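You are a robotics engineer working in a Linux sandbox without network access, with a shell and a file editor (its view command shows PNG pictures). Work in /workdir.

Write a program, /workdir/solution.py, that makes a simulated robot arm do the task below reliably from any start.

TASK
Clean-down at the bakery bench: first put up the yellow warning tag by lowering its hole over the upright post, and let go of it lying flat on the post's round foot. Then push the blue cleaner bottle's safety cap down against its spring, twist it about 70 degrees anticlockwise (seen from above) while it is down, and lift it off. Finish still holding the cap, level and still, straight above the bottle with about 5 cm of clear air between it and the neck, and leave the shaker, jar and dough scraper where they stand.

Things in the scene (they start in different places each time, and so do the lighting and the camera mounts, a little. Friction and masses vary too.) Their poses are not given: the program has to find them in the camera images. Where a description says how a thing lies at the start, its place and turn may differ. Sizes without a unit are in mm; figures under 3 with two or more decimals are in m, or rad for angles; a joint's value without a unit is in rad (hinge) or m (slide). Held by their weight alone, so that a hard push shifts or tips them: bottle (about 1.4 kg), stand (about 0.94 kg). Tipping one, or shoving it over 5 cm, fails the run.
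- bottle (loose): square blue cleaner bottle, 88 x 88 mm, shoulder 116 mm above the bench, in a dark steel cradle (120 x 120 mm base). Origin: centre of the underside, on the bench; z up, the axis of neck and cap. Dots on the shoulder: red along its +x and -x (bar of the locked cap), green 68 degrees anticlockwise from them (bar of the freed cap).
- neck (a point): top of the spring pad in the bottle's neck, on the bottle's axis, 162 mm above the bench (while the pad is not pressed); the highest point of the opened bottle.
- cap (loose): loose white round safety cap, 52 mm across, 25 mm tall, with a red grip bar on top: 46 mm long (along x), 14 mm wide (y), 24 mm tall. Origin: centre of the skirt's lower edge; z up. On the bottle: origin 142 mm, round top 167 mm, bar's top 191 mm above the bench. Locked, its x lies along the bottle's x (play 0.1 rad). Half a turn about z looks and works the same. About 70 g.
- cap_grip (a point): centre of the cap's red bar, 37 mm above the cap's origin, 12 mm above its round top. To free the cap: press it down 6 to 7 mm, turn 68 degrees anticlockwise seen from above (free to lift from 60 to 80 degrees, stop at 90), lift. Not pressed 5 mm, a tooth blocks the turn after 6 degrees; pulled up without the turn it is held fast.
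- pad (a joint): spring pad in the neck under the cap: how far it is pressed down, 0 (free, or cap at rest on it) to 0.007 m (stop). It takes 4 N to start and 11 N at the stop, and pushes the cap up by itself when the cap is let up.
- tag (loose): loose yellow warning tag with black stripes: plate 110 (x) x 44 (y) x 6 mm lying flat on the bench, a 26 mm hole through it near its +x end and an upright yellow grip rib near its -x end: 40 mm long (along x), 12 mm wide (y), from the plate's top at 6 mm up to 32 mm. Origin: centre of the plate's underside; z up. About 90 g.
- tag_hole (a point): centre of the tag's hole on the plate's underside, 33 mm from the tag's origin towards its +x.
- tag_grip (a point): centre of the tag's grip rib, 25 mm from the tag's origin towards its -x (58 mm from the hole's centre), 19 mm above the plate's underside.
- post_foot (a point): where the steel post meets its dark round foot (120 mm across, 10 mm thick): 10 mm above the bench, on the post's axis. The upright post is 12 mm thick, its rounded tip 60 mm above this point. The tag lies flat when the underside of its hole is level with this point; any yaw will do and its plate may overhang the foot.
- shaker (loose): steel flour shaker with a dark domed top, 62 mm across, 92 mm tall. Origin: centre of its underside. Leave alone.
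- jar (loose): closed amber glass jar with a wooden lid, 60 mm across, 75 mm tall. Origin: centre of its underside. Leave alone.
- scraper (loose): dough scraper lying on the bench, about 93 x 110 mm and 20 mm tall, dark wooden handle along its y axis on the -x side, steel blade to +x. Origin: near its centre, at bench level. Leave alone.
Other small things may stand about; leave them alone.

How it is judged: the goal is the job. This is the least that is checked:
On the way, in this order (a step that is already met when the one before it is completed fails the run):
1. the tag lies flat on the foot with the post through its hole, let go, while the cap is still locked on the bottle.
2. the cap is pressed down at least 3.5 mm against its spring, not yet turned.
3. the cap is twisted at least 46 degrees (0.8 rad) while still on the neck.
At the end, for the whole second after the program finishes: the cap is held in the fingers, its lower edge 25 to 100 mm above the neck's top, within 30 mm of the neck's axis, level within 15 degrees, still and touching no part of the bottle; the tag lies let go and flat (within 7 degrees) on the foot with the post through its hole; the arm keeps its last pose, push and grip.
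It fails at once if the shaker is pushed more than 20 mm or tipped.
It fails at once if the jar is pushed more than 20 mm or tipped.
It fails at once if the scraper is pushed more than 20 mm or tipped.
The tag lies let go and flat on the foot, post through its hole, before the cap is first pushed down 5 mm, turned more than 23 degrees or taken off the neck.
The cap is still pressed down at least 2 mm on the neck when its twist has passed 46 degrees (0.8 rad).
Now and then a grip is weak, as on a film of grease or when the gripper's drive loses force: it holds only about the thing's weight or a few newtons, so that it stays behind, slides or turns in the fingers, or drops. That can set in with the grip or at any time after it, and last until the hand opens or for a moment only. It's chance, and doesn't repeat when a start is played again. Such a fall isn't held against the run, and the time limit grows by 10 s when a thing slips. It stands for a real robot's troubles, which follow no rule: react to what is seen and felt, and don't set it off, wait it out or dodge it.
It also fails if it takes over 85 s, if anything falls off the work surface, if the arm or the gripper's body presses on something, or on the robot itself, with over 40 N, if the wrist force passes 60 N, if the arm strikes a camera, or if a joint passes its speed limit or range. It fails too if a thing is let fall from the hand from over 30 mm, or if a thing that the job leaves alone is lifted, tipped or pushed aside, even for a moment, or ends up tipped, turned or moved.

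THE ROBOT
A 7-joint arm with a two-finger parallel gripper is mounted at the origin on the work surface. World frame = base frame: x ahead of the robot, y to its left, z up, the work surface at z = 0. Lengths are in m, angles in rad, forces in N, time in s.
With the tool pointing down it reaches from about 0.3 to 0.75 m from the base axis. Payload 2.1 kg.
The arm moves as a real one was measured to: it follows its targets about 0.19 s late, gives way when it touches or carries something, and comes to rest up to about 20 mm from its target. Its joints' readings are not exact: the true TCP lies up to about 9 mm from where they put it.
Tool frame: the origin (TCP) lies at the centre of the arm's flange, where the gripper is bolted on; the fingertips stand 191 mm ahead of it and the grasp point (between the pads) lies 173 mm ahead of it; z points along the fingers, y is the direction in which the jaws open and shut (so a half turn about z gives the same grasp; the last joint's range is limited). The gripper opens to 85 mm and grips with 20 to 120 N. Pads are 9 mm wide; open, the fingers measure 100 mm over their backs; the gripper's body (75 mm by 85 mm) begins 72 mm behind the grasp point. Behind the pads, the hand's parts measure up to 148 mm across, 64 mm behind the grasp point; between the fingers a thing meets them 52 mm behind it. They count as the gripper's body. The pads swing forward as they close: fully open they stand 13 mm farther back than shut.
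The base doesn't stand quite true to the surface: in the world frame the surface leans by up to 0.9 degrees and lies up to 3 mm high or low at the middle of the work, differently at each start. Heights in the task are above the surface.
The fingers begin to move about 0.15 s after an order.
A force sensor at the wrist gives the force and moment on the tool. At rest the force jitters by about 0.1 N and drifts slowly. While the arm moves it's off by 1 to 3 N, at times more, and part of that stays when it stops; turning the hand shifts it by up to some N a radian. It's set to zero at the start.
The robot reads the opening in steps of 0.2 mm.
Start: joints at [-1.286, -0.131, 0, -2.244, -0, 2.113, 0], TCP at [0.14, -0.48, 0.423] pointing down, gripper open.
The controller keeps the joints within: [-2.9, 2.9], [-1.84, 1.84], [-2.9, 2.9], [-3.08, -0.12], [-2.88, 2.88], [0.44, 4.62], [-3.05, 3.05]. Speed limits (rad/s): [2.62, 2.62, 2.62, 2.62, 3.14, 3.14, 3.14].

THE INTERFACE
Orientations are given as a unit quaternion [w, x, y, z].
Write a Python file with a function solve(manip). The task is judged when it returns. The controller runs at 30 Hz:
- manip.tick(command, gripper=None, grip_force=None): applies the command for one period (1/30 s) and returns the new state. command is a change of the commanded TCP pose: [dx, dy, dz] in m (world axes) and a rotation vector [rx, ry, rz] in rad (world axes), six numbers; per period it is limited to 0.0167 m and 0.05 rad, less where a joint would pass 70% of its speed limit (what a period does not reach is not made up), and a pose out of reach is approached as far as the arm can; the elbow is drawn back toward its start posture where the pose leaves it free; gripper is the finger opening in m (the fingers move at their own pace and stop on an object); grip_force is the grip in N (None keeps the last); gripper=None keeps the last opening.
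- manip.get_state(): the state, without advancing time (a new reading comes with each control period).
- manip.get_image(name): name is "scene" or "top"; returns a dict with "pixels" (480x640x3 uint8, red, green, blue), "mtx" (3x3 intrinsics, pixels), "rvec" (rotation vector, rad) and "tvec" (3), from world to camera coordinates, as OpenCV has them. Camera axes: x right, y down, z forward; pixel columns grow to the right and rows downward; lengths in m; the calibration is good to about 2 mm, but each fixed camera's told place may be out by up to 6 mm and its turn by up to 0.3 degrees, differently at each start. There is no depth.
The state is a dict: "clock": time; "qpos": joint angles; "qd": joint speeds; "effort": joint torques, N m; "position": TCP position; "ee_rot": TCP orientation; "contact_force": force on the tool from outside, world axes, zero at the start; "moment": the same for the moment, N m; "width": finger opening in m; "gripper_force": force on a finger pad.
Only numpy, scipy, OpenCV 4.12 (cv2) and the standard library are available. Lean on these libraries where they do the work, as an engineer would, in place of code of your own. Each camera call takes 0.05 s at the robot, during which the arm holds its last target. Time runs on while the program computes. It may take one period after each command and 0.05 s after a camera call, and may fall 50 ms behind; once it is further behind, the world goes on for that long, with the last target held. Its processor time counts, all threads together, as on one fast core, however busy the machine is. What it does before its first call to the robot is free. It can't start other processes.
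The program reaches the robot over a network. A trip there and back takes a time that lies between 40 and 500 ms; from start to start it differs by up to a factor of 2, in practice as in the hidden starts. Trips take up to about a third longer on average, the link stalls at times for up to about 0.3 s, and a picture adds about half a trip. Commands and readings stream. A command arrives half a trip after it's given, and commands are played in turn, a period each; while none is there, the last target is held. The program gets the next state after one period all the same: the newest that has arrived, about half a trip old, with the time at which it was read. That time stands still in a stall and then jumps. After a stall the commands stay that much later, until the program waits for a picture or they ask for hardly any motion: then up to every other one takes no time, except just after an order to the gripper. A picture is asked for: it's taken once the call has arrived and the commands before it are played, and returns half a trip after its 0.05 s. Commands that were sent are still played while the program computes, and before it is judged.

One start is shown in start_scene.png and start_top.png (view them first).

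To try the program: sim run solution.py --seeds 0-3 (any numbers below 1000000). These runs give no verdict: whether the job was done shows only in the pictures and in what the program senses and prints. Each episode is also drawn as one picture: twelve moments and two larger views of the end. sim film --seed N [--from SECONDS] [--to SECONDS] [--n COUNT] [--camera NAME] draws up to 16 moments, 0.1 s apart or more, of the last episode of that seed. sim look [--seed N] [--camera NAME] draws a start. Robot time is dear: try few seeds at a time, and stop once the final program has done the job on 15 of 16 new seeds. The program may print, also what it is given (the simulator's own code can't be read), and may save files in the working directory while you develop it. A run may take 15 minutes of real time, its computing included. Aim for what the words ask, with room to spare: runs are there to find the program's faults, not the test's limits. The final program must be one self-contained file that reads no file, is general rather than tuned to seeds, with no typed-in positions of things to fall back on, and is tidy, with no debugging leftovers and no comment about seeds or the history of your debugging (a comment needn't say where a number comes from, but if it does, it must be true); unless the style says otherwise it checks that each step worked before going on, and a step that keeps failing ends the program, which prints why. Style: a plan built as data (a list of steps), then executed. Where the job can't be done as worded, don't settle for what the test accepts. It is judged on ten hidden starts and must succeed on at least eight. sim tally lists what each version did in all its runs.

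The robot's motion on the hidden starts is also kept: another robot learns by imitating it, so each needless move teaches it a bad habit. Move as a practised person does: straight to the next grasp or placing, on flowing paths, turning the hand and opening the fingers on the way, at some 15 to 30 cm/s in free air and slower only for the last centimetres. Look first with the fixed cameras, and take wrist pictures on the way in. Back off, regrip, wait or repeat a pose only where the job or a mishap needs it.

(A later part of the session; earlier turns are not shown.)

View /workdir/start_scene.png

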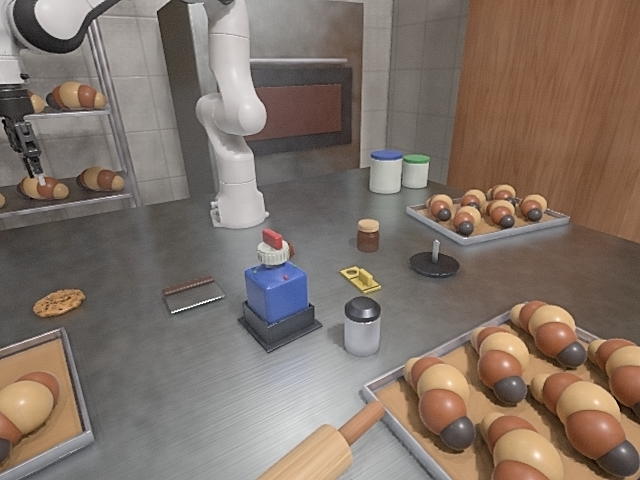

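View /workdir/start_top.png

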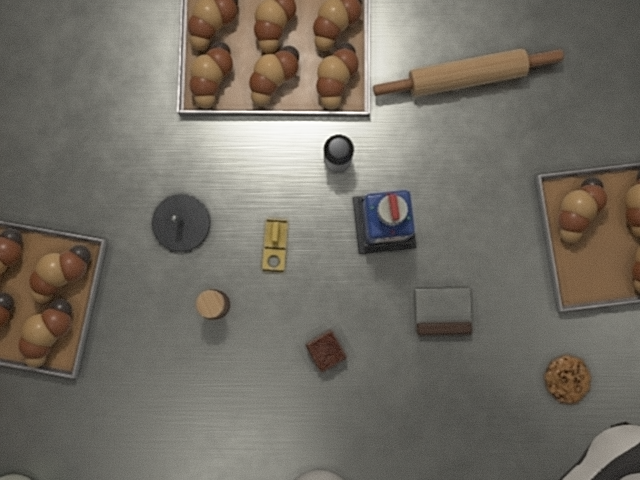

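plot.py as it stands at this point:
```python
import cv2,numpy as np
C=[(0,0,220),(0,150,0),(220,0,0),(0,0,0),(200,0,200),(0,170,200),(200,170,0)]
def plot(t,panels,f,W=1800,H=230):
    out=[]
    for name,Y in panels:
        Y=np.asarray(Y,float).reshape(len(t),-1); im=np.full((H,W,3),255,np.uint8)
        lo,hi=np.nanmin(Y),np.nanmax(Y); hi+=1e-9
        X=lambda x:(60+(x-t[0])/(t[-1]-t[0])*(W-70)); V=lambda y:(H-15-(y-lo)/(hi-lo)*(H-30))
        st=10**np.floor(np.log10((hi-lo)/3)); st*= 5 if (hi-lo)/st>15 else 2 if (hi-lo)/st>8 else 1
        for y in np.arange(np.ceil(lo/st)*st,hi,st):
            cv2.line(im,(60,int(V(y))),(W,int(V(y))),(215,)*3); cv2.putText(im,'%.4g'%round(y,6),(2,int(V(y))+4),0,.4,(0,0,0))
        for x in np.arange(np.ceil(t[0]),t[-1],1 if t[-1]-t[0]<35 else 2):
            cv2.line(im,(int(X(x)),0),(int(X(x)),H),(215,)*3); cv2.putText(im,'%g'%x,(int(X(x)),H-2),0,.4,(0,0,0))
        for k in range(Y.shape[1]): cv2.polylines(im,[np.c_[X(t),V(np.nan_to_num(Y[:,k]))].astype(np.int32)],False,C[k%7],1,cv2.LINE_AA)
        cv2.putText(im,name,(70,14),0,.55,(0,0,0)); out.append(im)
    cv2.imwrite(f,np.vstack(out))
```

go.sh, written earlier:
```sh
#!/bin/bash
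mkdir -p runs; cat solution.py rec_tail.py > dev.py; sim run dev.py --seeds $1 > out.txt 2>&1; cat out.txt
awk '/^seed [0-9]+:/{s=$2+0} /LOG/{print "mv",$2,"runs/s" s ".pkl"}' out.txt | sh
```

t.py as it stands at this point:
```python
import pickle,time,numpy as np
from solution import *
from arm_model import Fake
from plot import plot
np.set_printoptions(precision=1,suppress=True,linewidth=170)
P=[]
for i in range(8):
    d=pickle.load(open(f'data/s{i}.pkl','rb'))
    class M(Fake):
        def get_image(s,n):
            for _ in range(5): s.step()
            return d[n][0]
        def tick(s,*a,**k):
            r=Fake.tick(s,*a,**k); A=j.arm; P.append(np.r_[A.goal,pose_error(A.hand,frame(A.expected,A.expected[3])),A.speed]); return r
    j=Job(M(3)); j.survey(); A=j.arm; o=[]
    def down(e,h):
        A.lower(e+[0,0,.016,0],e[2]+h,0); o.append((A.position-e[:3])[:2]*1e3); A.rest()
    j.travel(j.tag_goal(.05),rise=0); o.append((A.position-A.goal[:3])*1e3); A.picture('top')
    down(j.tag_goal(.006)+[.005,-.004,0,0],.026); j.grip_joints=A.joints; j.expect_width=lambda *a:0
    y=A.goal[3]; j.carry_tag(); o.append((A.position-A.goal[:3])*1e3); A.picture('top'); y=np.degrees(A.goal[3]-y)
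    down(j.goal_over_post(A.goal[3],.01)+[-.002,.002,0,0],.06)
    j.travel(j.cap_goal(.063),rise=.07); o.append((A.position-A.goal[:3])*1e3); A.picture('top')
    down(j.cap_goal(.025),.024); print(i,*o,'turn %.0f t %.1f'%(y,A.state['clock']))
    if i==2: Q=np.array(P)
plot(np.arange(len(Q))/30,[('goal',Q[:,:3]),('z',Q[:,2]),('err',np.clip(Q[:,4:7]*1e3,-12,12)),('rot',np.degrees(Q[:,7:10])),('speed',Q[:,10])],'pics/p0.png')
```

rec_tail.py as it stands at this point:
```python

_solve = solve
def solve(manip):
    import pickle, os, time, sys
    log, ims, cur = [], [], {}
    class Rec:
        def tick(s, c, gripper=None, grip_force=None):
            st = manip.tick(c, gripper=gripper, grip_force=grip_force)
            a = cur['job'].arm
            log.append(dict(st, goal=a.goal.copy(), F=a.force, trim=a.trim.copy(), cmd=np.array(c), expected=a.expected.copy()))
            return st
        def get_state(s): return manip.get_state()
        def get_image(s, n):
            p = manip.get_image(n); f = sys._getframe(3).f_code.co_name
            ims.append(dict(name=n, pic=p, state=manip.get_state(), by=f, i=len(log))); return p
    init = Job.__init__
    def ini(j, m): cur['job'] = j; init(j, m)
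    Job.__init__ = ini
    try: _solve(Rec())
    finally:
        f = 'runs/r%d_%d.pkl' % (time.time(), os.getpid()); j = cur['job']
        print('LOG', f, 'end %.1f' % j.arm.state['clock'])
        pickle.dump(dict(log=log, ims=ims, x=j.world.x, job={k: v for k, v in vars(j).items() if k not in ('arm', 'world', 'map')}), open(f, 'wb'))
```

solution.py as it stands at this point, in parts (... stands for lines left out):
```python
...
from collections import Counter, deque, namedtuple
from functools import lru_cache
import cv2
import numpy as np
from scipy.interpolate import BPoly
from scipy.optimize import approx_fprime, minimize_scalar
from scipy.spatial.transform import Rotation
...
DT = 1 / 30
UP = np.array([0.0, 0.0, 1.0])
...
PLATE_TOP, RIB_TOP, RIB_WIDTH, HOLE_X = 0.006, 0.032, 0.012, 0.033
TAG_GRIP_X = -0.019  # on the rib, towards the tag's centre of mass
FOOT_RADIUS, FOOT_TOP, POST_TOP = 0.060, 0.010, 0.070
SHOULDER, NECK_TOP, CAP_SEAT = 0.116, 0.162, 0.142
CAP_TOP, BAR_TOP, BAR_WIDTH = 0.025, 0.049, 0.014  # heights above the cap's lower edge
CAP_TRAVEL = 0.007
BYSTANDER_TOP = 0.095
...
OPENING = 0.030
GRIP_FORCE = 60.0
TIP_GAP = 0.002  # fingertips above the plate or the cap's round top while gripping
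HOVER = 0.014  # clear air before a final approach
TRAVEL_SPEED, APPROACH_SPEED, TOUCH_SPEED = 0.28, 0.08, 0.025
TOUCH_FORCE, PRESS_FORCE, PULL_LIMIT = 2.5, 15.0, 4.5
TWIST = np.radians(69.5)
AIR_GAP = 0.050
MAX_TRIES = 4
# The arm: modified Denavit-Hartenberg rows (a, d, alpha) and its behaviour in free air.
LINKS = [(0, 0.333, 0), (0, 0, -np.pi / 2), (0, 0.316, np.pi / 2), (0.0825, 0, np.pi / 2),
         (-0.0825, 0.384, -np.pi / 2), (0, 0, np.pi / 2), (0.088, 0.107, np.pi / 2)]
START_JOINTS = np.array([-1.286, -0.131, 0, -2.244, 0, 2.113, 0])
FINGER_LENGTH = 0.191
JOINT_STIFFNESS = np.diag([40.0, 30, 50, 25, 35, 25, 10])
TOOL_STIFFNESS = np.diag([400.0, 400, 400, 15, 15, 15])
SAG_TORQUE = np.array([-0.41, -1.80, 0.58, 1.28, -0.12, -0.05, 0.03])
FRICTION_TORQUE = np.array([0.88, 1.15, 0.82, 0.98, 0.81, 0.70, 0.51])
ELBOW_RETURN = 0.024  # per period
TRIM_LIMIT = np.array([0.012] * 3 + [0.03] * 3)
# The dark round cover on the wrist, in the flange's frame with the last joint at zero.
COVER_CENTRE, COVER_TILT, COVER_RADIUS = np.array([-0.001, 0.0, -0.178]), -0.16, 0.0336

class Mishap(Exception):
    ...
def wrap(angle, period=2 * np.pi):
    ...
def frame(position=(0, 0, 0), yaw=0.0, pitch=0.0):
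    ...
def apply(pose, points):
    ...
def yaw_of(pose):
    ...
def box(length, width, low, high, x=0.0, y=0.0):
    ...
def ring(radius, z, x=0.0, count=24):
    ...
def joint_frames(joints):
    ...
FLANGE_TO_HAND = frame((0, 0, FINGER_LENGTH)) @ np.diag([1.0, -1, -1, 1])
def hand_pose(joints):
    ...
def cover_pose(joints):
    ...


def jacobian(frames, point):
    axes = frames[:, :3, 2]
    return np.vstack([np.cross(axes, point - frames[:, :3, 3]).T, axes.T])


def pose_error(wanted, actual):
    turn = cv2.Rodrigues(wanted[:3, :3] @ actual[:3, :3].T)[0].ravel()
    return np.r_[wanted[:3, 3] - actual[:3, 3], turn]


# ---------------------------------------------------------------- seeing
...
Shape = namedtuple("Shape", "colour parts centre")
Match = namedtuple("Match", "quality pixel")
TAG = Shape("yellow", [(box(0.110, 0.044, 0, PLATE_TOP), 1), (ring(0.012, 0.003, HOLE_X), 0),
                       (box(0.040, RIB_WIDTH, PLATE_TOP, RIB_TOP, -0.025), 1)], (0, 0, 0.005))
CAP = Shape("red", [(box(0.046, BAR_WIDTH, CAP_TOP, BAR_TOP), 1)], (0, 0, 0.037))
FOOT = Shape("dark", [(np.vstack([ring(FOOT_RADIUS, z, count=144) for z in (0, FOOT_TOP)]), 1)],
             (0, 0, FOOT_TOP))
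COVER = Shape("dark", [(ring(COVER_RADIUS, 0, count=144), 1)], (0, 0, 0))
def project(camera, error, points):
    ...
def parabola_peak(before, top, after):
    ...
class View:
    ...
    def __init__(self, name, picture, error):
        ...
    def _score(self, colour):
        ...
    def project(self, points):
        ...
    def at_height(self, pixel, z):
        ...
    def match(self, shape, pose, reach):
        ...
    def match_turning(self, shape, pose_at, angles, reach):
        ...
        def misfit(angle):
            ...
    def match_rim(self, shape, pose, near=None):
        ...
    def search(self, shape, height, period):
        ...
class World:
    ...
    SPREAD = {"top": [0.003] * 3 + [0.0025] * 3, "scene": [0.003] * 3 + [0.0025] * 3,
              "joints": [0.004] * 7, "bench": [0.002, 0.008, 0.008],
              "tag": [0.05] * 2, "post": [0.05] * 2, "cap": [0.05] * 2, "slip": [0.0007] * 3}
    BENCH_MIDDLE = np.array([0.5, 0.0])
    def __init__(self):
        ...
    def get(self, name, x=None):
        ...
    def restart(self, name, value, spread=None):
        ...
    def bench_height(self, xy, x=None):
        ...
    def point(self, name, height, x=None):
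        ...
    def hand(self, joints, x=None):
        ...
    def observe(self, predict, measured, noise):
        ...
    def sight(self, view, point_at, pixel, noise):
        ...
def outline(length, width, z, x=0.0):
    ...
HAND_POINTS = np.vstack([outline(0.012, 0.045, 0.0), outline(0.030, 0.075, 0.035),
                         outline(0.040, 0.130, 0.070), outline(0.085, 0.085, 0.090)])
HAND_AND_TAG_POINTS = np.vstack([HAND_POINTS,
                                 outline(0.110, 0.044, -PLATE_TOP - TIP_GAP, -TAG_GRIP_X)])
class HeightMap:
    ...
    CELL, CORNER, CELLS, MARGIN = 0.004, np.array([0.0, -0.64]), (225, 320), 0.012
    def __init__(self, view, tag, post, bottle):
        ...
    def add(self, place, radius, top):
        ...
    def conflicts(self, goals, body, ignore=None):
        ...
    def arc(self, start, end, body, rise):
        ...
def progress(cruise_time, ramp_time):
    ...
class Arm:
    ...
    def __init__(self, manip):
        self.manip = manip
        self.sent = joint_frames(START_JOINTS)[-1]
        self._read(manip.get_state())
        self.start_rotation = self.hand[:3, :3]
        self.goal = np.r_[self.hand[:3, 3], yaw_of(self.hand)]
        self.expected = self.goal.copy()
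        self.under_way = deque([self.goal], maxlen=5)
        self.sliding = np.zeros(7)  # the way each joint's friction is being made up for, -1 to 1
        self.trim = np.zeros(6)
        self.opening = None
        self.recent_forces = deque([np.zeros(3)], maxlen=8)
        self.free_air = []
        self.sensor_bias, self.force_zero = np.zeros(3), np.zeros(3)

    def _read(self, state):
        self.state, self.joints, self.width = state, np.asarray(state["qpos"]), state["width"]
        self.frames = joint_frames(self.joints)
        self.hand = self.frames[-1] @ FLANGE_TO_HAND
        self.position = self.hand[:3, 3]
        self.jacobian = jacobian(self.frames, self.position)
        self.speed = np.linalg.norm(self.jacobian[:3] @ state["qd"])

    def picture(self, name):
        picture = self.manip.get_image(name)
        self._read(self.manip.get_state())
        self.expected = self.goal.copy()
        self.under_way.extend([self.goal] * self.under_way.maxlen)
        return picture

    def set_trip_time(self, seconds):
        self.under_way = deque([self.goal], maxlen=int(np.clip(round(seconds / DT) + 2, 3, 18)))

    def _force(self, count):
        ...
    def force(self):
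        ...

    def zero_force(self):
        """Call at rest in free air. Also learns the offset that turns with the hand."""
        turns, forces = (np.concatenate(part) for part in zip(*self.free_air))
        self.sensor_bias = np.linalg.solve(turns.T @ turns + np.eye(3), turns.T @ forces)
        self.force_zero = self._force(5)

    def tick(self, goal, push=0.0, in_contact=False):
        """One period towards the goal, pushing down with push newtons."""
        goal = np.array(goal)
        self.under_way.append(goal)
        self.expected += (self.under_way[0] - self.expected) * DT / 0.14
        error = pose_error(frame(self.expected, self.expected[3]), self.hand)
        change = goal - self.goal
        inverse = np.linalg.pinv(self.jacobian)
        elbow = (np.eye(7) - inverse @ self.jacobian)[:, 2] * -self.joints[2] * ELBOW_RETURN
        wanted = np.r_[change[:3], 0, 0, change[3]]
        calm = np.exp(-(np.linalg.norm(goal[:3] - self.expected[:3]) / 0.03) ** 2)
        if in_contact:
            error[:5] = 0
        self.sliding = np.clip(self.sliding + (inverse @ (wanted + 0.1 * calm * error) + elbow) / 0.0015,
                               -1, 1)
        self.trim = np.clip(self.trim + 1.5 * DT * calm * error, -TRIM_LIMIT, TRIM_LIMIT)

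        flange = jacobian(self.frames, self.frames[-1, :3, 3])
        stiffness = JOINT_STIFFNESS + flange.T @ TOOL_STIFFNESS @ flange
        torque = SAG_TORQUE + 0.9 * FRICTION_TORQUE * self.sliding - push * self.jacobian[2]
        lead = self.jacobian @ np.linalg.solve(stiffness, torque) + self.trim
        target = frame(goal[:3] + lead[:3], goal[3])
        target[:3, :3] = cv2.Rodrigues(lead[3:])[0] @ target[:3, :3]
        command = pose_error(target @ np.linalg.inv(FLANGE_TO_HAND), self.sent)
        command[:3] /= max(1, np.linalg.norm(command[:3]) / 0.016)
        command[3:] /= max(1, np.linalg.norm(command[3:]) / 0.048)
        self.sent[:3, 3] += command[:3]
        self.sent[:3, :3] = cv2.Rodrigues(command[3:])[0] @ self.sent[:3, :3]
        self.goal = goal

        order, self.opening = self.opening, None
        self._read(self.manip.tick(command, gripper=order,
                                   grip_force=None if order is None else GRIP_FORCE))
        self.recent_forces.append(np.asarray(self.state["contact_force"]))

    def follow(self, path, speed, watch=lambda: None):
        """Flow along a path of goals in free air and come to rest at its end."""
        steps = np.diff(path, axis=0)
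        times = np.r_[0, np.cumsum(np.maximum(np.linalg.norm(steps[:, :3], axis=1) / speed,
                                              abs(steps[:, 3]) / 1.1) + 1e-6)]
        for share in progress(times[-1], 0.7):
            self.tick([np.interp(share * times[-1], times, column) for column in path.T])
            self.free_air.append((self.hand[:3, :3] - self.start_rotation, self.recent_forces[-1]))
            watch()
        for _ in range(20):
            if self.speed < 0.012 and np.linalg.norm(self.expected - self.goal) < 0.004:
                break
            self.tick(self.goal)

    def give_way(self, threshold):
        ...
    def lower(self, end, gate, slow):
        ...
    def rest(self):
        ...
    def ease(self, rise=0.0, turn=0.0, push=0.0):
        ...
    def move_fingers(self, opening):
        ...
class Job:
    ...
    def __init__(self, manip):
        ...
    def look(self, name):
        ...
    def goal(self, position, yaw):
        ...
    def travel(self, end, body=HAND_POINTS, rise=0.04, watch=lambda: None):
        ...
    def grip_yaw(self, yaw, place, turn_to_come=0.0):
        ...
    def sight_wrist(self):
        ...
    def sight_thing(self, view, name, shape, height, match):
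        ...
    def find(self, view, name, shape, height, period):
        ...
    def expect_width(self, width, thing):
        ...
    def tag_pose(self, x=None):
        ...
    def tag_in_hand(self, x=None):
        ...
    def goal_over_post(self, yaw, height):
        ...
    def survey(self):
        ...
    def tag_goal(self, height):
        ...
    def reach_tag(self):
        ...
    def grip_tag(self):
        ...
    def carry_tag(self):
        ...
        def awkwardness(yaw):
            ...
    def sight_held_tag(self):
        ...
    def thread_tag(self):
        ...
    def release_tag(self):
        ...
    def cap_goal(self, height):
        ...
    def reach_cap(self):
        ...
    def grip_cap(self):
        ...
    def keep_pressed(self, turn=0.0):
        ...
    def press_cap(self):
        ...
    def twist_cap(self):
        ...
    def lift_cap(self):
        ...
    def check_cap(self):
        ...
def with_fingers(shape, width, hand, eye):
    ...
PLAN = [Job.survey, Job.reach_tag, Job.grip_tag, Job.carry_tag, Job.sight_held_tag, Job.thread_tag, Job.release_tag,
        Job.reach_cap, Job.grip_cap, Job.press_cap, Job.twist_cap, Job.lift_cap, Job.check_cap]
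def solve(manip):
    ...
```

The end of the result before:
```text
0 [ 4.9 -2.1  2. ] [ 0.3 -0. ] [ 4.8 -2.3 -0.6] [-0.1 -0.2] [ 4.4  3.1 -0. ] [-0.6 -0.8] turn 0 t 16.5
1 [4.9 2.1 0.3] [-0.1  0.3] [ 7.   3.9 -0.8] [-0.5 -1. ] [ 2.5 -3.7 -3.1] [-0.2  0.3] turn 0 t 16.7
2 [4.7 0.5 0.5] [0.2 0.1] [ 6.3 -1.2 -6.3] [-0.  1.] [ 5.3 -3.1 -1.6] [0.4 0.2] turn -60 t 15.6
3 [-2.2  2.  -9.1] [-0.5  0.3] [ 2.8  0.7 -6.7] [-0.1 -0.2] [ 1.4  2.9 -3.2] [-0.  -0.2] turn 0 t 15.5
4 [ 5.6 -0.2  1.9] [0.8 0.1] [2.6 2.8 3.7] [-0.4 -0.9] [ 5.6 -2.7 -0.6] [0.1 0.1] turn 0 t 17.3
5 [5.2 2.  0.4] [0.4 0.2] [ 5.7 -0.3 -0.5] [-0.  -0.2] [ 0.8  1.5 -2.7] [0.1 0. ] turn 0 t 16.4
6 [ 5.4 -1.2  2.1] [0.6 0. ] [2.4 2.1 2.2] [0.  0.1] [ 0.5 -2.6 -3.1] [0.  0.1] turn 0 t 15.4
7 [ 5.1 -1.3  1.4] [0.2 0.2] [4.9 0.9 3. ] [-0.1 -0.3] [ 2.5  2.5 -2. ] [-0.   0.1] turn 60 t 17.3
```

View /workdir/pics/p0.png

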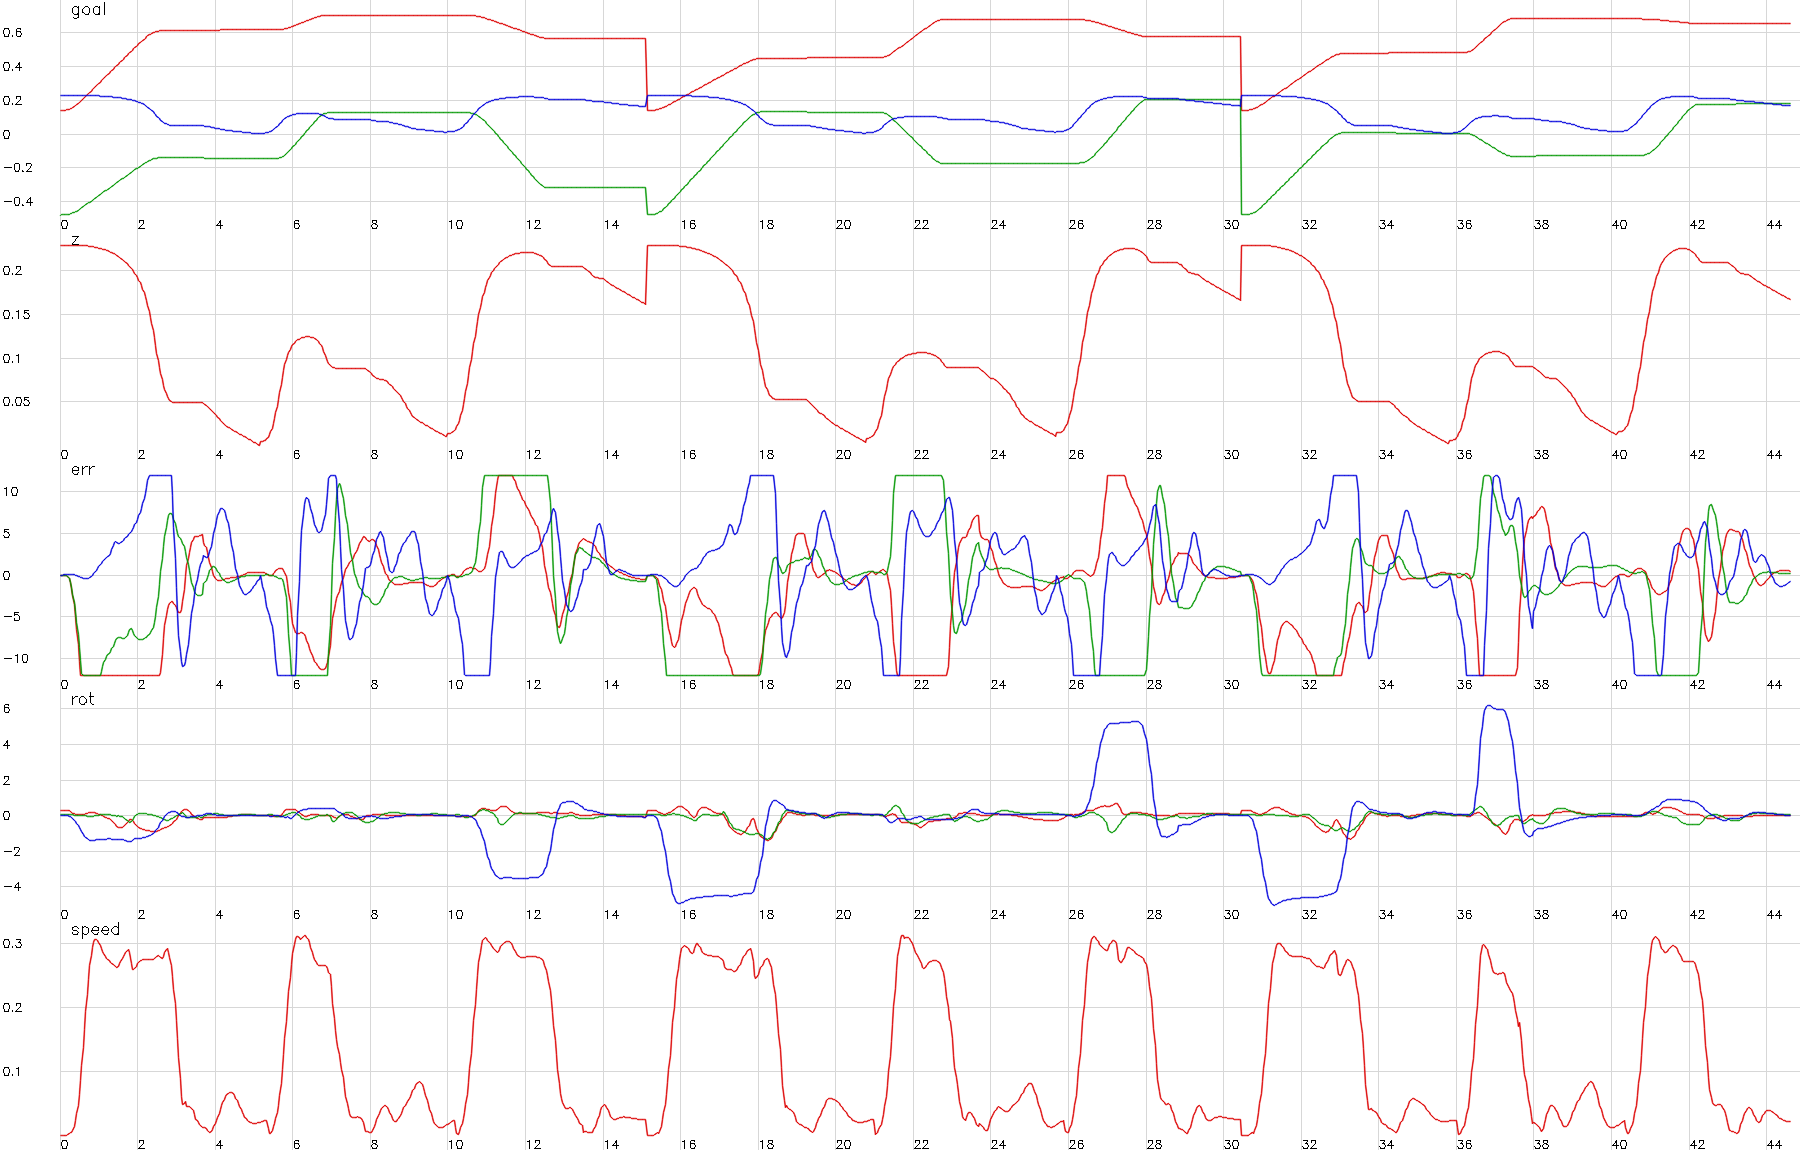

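```bash
cd /workdir; python3 - <<'E'
s=open('solution.py').read()
a=s.index('    def tick(self, goal');b=s.index('        target[:3, :3] = cv2.Rodrigues(lead')
s=s[:a]+'''    def _lead(self, velocity, acceleration, error, push):
        """How far the target must lie from where the hand should be, for the arm to move so."""
        inverse = np.linalg.pinv(self.jacobian)
        elbow = (np.eye(7) - inverse @ self.jacobian)[:, 2] * -self.joints[2] * ELBOW_RETURN
        rates = inverse @ twist(velocity)
        self.sliding = np.clip(self.sliding + (rates * DT + elbow + inverse @ error * 0.1) / 0.0015, -1, 1)
        flange = jacobian(self.frames, self.frames[-1, :3, 3])
        inertia = ROTOR_INERTIA * np.eye(7)
        for link, mass in LUMPED_MASSES.items():
            lever = jacobian(self.frames, self.frames[link, :3, 3])[:3] * (np.arange(7) <= link)
            inertia += mass * lever.T @ lever
        torque = (SAG_TORQUE + 0.9 * FRICTION_TORQUE * self.sliding - push * self.jacobian[2]
                  + (JOINT_DAMPING + flange.T @ TOOL_DAMPING @ flange) @ rates
                  + inertia @ inverse @ twist(acceleration))
        return self.jacobian @ np.linalg.solve(JOINT_STIFFNESS + flange.T @ TOOL_STIFFNESS @ flange, torque)

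    def _error(self):
        """The tracking error that is not merely a matter of being early or late."""
        expected, velocity = self.under_way[0]
        error = pose_error(frame(expected, expected[3]), self.hand)
        motion = twist(velocity)
        for part, slow in ((slice(0, 3), 0.005), (slice(3, 6), 0.05)):
            error[part] -= motion[part] * (motion[part] @ error[part]) / (motion[part] @ motion[part] + slow ** 2)
        return error * np.exp(-(np.linalg.norm(velocity[:3]) / 0.1) ** 2)

    def tick(self, goal, push=0.0, in_contact=False):
        """One period towards the goal, pushing down with push newtons."""
        self.goal = np.array(goal)
        acceleration = SMOOTHING ** 2 * (self.goal - self.smooth) - 2 * SMOOTHING * self.velocity
        self.velocity = self.velocity + acceleration * DT
        self.smooth = self.smooth + self.velocity * DT
        self.under_way.append((self.smooth, self.velocity))
        error = self._error() * self.fresh
        if in_contact:
            error[:5] = 0
        self.trim = np.clip(self.trim + 1.5 * DT * error, -TRIM_LIMIT, TRIM_LIMIT)
        lead = self._lead(self.velocity, acceleration, error, push) + self.trim

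        target = frame(self.smooth[:3] + lead[:3], self.smooth[3])
'''+s[b:]
s=s.replace("        self.goal = goal\n\n        order","\n        order")
s=s.replace('''        self.expected = self.goal.copy()
        self.under_way = deque([self.goal], maxlen=5)
''','''        self.smooth, self.velocity = self.goal.copy(), np.zeros(4)  # the goal, filtered
        self.under_way = deque([(self.smooth, self.velocity)], maxlen=5)  # not yet in the readings
''')
s=s.replace('''        self.expected = self.goal.copy()
        self.under_way.extend([self.goal] * self.under_way.maxlen)
        return picture''','''        self._catch_up()
        return picture''')
s=s.replace('''        self.expected = self.goal.copy()
        self.under_way.extend([self.goal] * self.under_way.maxlen)
''','''        self.smooth = self.goal.copy()
        self._catch_up()
''')
s=s.replace('''    def picture(self, name):''','''    def _catch_up(self):
        self.velocity = np.zeros(4)
        self.under_way.extend([(self.smooth, self.velocity)] * self.under_way.maxlen)

    def picture(self, name):''')
s=s.replace("deque([self.goal], maxlen=int(np.clip(round(seconds / DT) + 2, 3, 18)))","deque(self.under_way, maxlen=int(np.clip(round(seconds / DT) + 3, 4, 18)))")
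s=s.replace('''        self._read(manip.get_state())
        self.start''','''        self.state = {"clock": None}
        self._read(manip.get_state())
        self.start''')
s=s.replace('''    def _read(self, state):
''','''    def _read(self, state):
        self.fresh = state["clock"] != self.state["clock"]
''')
s=s.replace("np.linalg.norm(self.expected - self.goal) < 0.004","np.linalg.norm(self.smooth - self.goal) < 0.002 and self.fresh")
s=s.replace('''SAG_TORQUE =''','''JOINT_DAMPING = np.diag([4.0, 6, 5, 5, 3, 2, 1])
TOOL_DAMPING = np.diag([37.0, 37, 37, 2, 2, 2])
LUMPED_MASSES, ROTOR_INERTIA = {3: 5.0, 5: 3.5, 6: 2.3}, 0.12  # kg at elbow, wrist and flange
SMOOTHING = 12.0  # rad/s, of the goal's filter
SAG_TORQUE =''',1)
s=s.replace('''def pose_error(''','''def twist(rates):
    """(x, y, z, yaw) as a six-vector."""
    return np.r_[rates[:3], 0, 0, rates[3]]


def pose_error(''')
s=s.replace("progress(times[-1], 0.7)","progress(times[-1], 0.8)")
open('solution.py','w').write(s)
E
sed -i 's/frame(A.expected,A.expected\[3\])/frame(A.under_way[0][0],A.under_way[0][0][3])/' t.py; sed -i 's/a.expected.copy()/a.under_way[0][0]/' rec_tail.py; cp t.py offline.py;  OMP_NUM_THREADS=1 python3 offline.py
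```

View /workdir/pics/p0.png

```text
0 [-3.2  0.8  2.5] [-0.  0.] [-0.5 -2.   2.3] [-0.2 -0.1] [0.8 3.2 1.9] [-0.6 -1. ] turn 0 t 15.6
1 [-2.7 -1.7  1.6] [0.2 0.1] [-0.6  2.2  1.3] [-0.5 -0.7] [ 0.3 -2.9  1.3] [0.  0.2] turn 0 t 16.0
2 [-2.4 -0.8  1.9] [-0.  0.] [-0.4  0.7  1.3] [-0.2  0. ] [-0.7 -1.   1.1] [-0.1  0.6] turn -60 t 15.1
3 [-1.4 -0.3  2.1] [-0.   0.1] [-0.2  0.3  3.5] [-0.1 -0. ] [0.3 3.1 1.6] [ 0.  -0.3] turn 30 t 15.8
4 [-1.8  0.4  2.6] [-0.  0.] [0.7 1.6 3.7] [-0.8 -1.8] [ 0.4 -0.1  2.2] [ 0.2 -0.4] turn 0 t 16.7
5 [0.5 0.2 1.6] [0.  0.1] [-0.3 -1.5  2.2] [-0.2  0. ] [-0.1  2.2  0.8] [ 0.1 -0. ] turn 0 t 16.3
6 [-1.5  0.4  2.4] [-0.  0.] [0.9 1.7 3.6] [-0.2  0. ] [-0.1 -2.3  1.1] [0.1 0. ] turn 0 t 15.2
7 [-3.1  0.3  2. ] [0. 0.] [-0.2 -1.4  3.7] [-0. -0.] [-0.6  2.4  2.2] [0. 0.] turn 60 t 16.7
```

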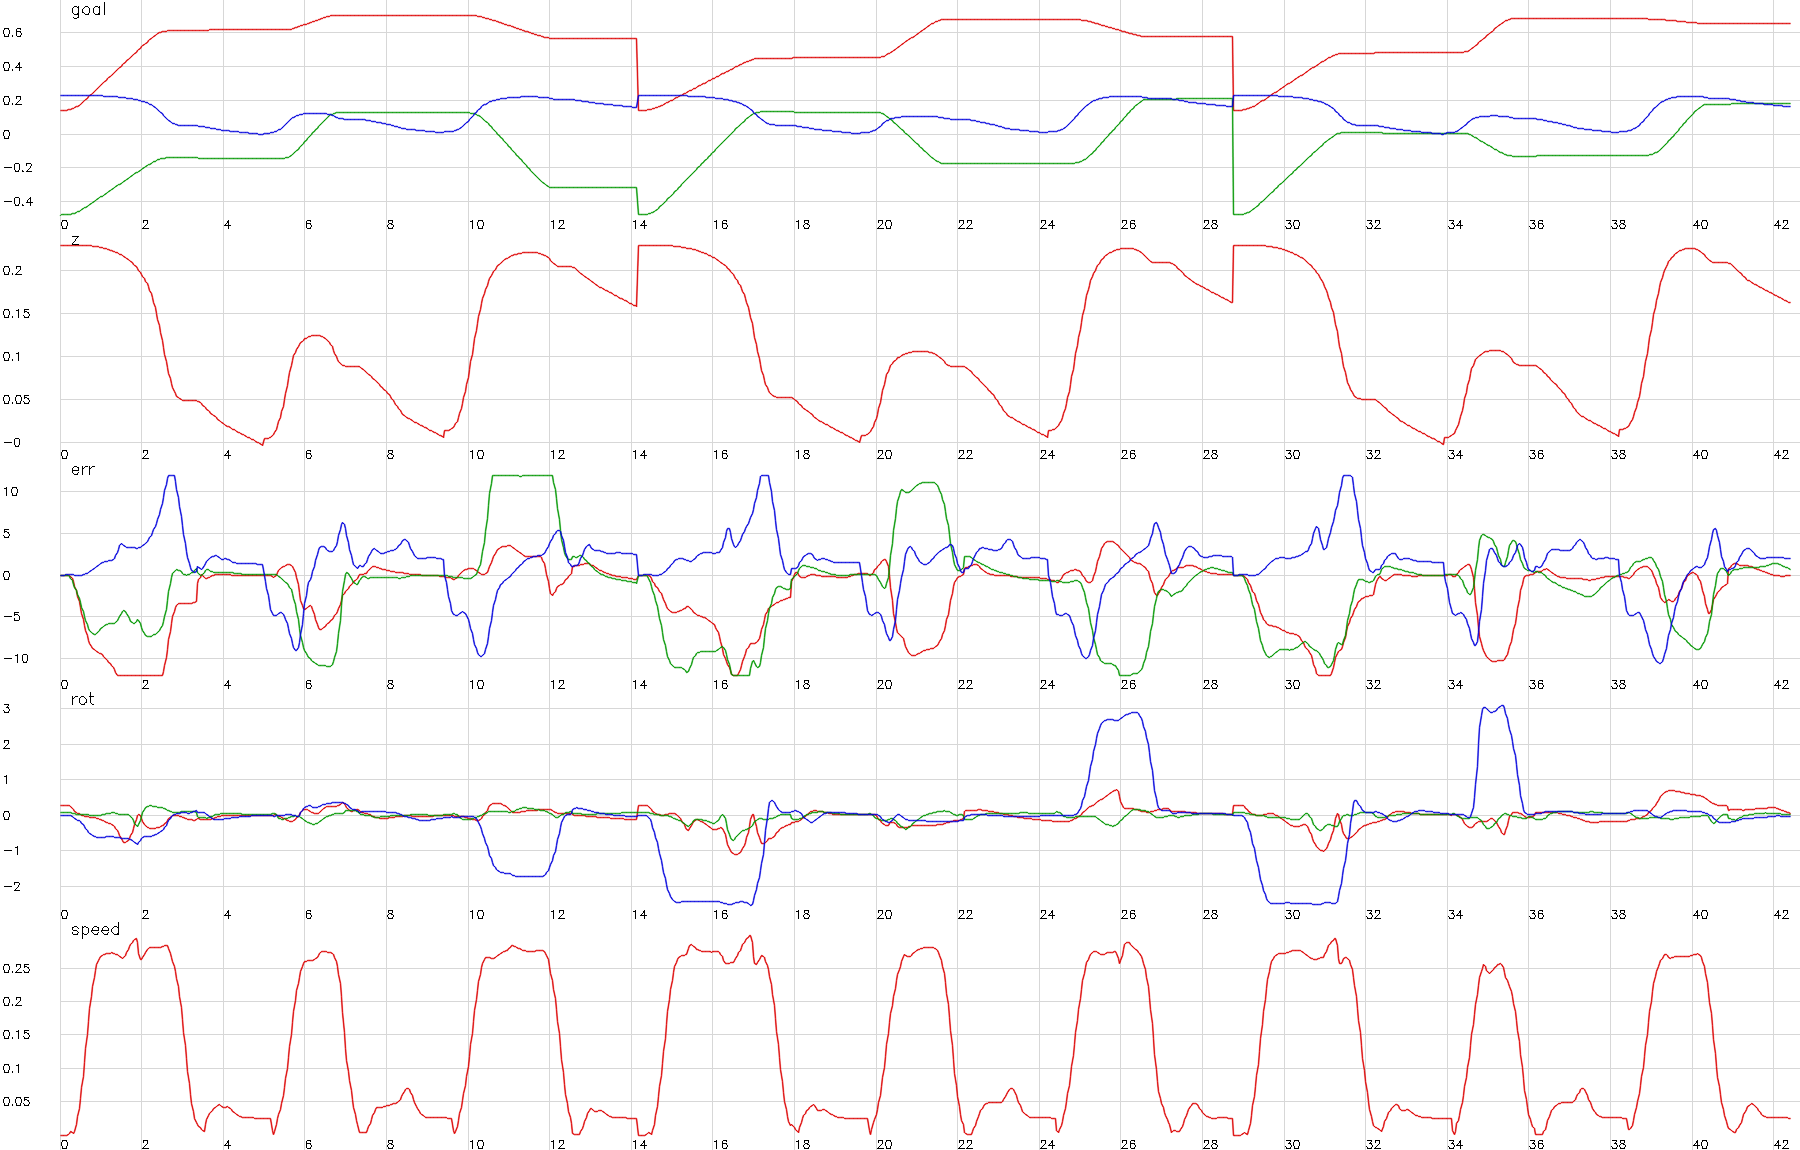

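```bash
cd /workdir; ./go.sh 0-1; cat > show.py <<'E'
import pickle,sys,numpy as np
from solution import *
from plot import plot
d=pickle.load(open(f'runs/s{sys.argv[1]}.pkl','rb'));L=d['log']
if len(sys.argv)>2: L=[l for l in L if float(sys.argv[2])<l['clock']<float(sys.argv[3])]
g=lambda k:np.array([l[k] for l in L]);H=[hand_pose(q) for q in g('qpos')]
E=np.array([pose_error(h,frame(e,e[3])) for h,e in zip(H,g('expected'))]);P=np.array([h[:3,3] for h in H])
plot(g('clock'),[('z',np.c_[P[:,2],g('goal')[:,2]]*1e3),('err mm',np.clip(E[:,:3]*1e3,-10,10)),('rot',np.clip(np.degrees(E[:,3:]),-4,4)),('F',g('F')),('M',g('moment')),('w',np.clip(g('width')*1e3,0,35)),('gf',g('gripper_force')),('yaw',np.degrees([yaw_of(h) for h in H]))],'pics/p0.png',H=200)
E
python3 show.py 0
```

View /workdir/pics/p0.png

```text
seed 0: ran (23.43 s, 0.09 s of it while the program computed)
  peaks (forces smoothed over 0.04 s; joint_speed as a share of its limit): {'wrist_N': 18.02, 'joint_speed': 0.48}
  printed:
    survey 0.325
    reach_tag 4.675
    grip_tag 6.5083
    carry_tag 9.3417
    held 2.268018288018217 0.9298556447029114 [3.37737208 0.07393944]
    True
    sight_held_tag 9.7583
    thread [0.24339326 0.02941901 2.74808079]
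    thread_tag 11.5583
    release_tag 11.925
    placed 0.9576736688613892 [-0.8329711   2.43995494]
    reach_cap 15.1417
    cap touch [-0.05533542  0.41867303 -0.2109666 ]
    grip_cap 17.4083
    pressed 5.652452381905649
    press_cap 18.175
    twist_cap 20.1417
    lift_cap 21.5083
    check_cap 22.0917
    LOG runs/r1799217677_5927.pkl end 22.1
seed 1: ran (22.18 s, 0.07 s of it while the program computed)
  peaks (forces smoothed over 0.04 s; joint_speed as a share of its limit): {'wrist_N': 18.1, 'joint_speed': 0.36}
  printed:
    survey 0.3333
    reach_tag 4.2583
    grip_tag 6.0583
    carry_tag 8.6
    held 0.9309252694030778 0.9207793474197388 [1.01211899 0.01029375]
    True
    sight_held_tag 8.9833
    thread [ 0.23115909  0.35770456 -0.28384306]
    thread_tag 10.7167
    release_tag 11.1167
    placed 0.9559666514396667 [2.10899294 2.1731116 ]
    reach_cap 14.5083
    cap touch [-0.03485275 -0.52206583  0.49093764]
    grip_cap 16.475
    pressed 5.670339224295468
    press_cap 17.175
    twist_cap 19.0417
    lift_cap 20.3
    check_cap 20.8417
    LOG runs/r1799217677_5928.pkl end 20.8
seed 0 drawn, picture: /workdir/pics/film_16_0.png
seed 1 drawn, picture: /workdir/pics/film_16_1.png
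2 run
```

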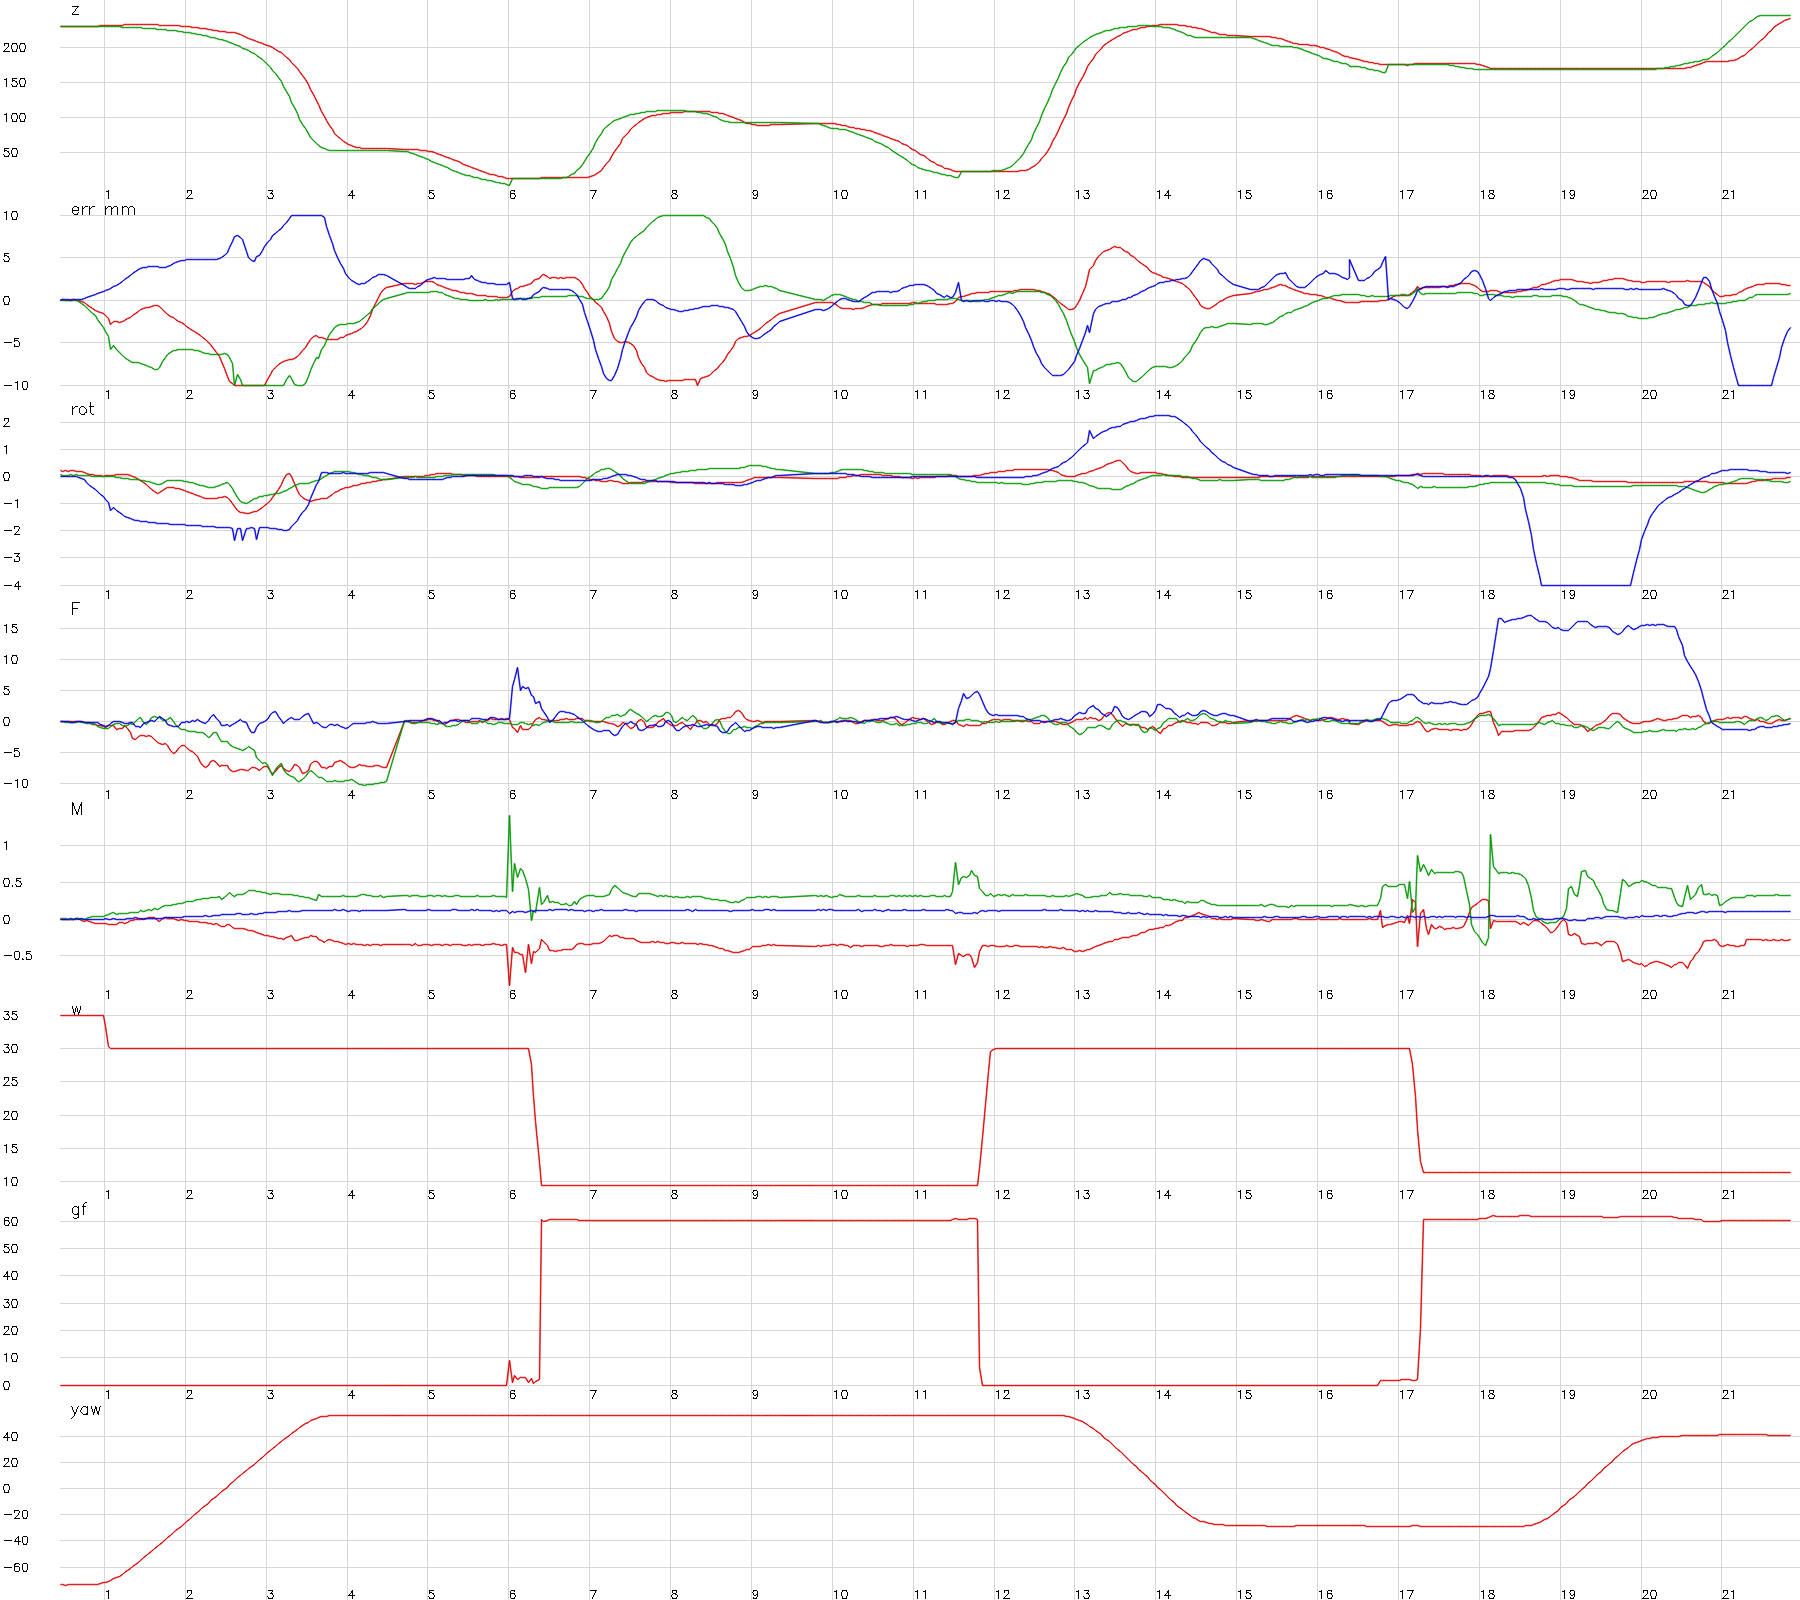

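View /workdir/pics/film_16_0.png

```bash
cd /workdir; ./go.sh 2-7 | grep -vE "^    (survey|reach_|grip_|carry_|sight_|thread_|release_|press_|twist_|lift_|check_)[a-z_]* [0-9.]+$"
```

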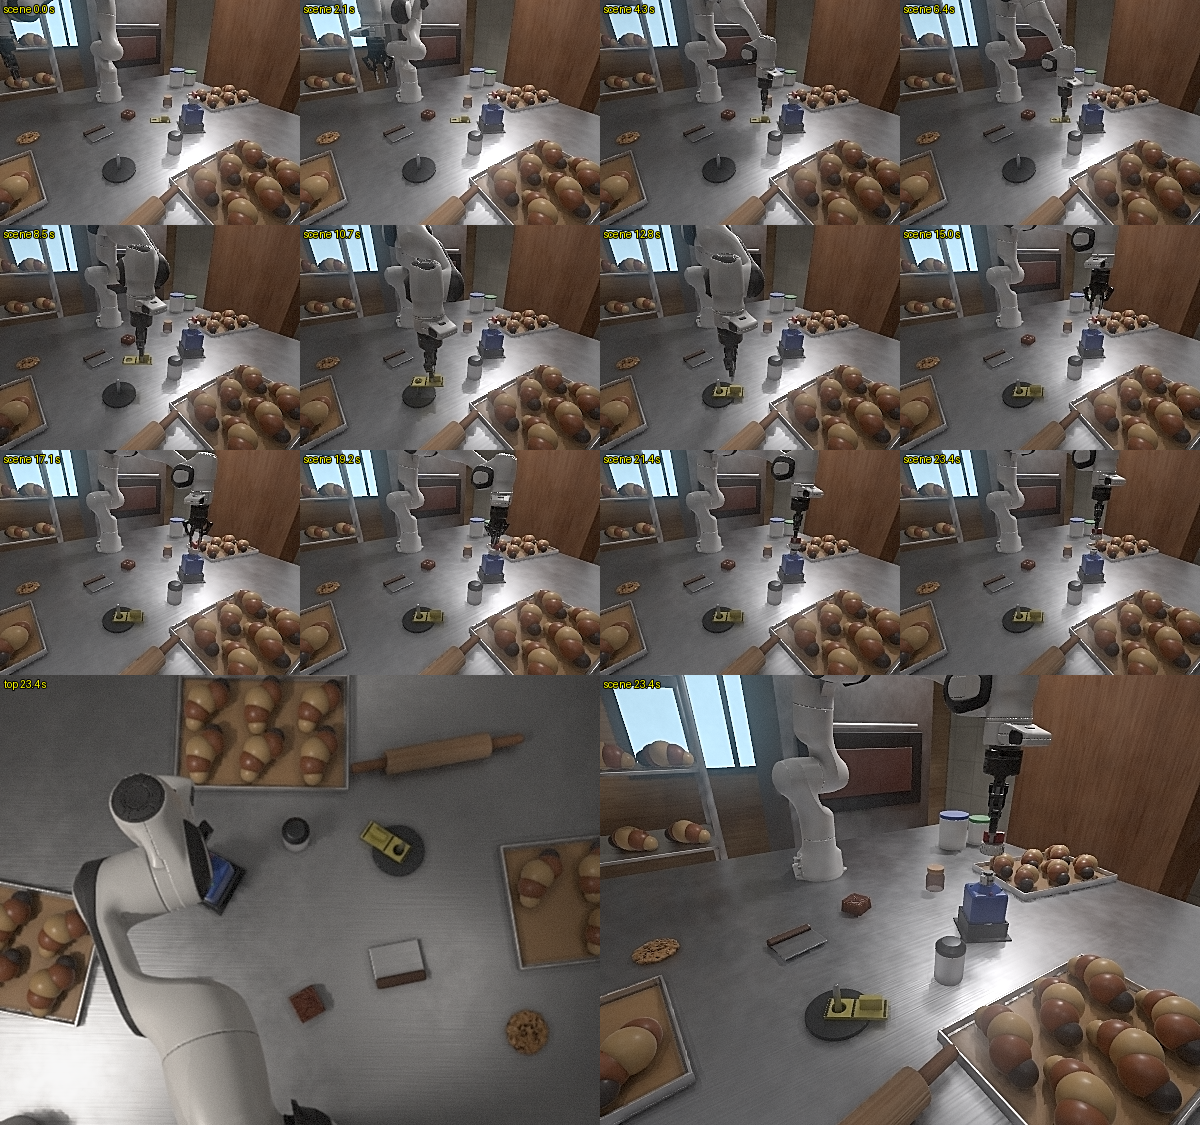

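```text
seed 2: ran (22.23 s, 0.16 s of it while the program computed)
  peaks (forces smoothed over 0.04 s; joint_speed as a share of its limit): {'wrist_N': 16.4, 'joint_speed': 0.36}
  printed:
    held 2.542260020512357 0.9192015528678894 [ 2.21919177 -0.77890162]
    True
    thread [0.4221227  0.3030812  1.68531714]
    placed 0.9563055634498596 [0.87842917 2.43838649]
    cap touch [0.18790167 0.03455576 0.90072212]
    pressed 5.6250220119468395
    LOG runs/r1799217765_7585.pkl end 20.9
seed 3: ran (21.03 s, 0.09 s of it while the program computed)
  peaks (forces smoothed over 0.04 s; joint_speed as a share of its limit): {'wrist_N': 18.17, 'joint_speed': 0.31}
  printed:
    held 1.4925621159409836 0.928481936454773 [-0.77811451  0.16138995]
    True
    thread [-0.37002037  0.10576702  4.42729255]
    placed 0.9585484862327576 [1.65896004 2.31545035]
    cap touch [ 0.2032027  -0.53802506 -0.18053104]
    pressed 5.68994541635473
    LOG runs/r1799217756_7583.pkl end 19.7
seed 4: ran (22.25 s, 0.1 s of it while the program computed)
  peaks (forces smoothed over 0.04 s; joint_speed as a share of its limit): {'wrist_N': 17.91, 'joint_speed': 0.35}
  printed:
    held 1.1971634061938825 0.907606303691864 [ 4.02371363 -1.66108287]
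    True
    thread [-0.32166884 -0.98679293  1.64171955]
    placed 0.9482964277267456 [ 0.11303353 -0.88590038]
    cap touch [ 0.13854498 -0.4459757  -1.46296297]
    pressed 5.8054079486595525
    LOG runs/r1799217756_7587.pkl end 20.9
seed 5: ran (22.23 s, 0.08 s of it while the program computed)
  peaks (forces smoothed over 0.04 s; joint_speed as a share of its limit): {'wrist_N': 17.9, 'joint_speed': 0.32}
  printed:
    held 0.8256521348546656 0.9258385896682739 [ 0.28023304 -0.40965275]
    True
    thread [-0.33963762  0.21026996  1.99951235]
    placed 0.9511488080024719 [1.14538382 3.7943567 ]
    cap touch [ 0.3922872  -0.01038013 -1.11626518]
    pressed 5.3301688662390765
    LOG runs/r1799217762_7588.pkl end 20.9
seed 6: ran (18.42 s, 0.07 s of it while the program computed)
  peaks (forces smoothed over 0.04 s; joint_speed as a share of its limit): {'wrist_N': 8.34, 'joint_speed': 0.26}
  printed:
    held 1.7147626267436646 0.9350611567497253 [1.26489916 1.49626063]
    True
    thread [-0.15733784  0.11249985  0.17900302]
    placed 0.9643133282661438 [1.01481212 0.00641885]
    grip_cap the fingers did not come down on the cap's round top
    LOG runs/r1799217803_8770.pkl end 17.1
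seed 7: ran (14.09 s, 0.07 s of it while the program computed)
  peaks (forces smoothed over 0.04 s; joint_speed as a share of its limit): {'wrist_N': 6.31, 'joint_speed': 0.29}
  printed:
    held 1.3089243074396826 0.9410116076469421 [-1.2624155   1.64194679]
    True
    thread [ 1.0853148  -0.06687582  7.79110956]
    thread_tag the tag did not come down on the foot
    LOG runs/r1799217797_8773.pkl end 12.8
seed 2 drawn, picture: /workdir/pics/film_22_2.png
seed 3 drawn, picture: /workdir/pics/film_22_3.png
seed 4 drawn, picture: /workdir/pics/film_22_4.png
seed 5 drawn, picture: /workdir/pics/film_22_5.png
seed 6 drawn, picture: /workdir/pics/film_22_6.png
seed 7 drawn, picture: /workdir/pics/film_22_7.png
6 run
```

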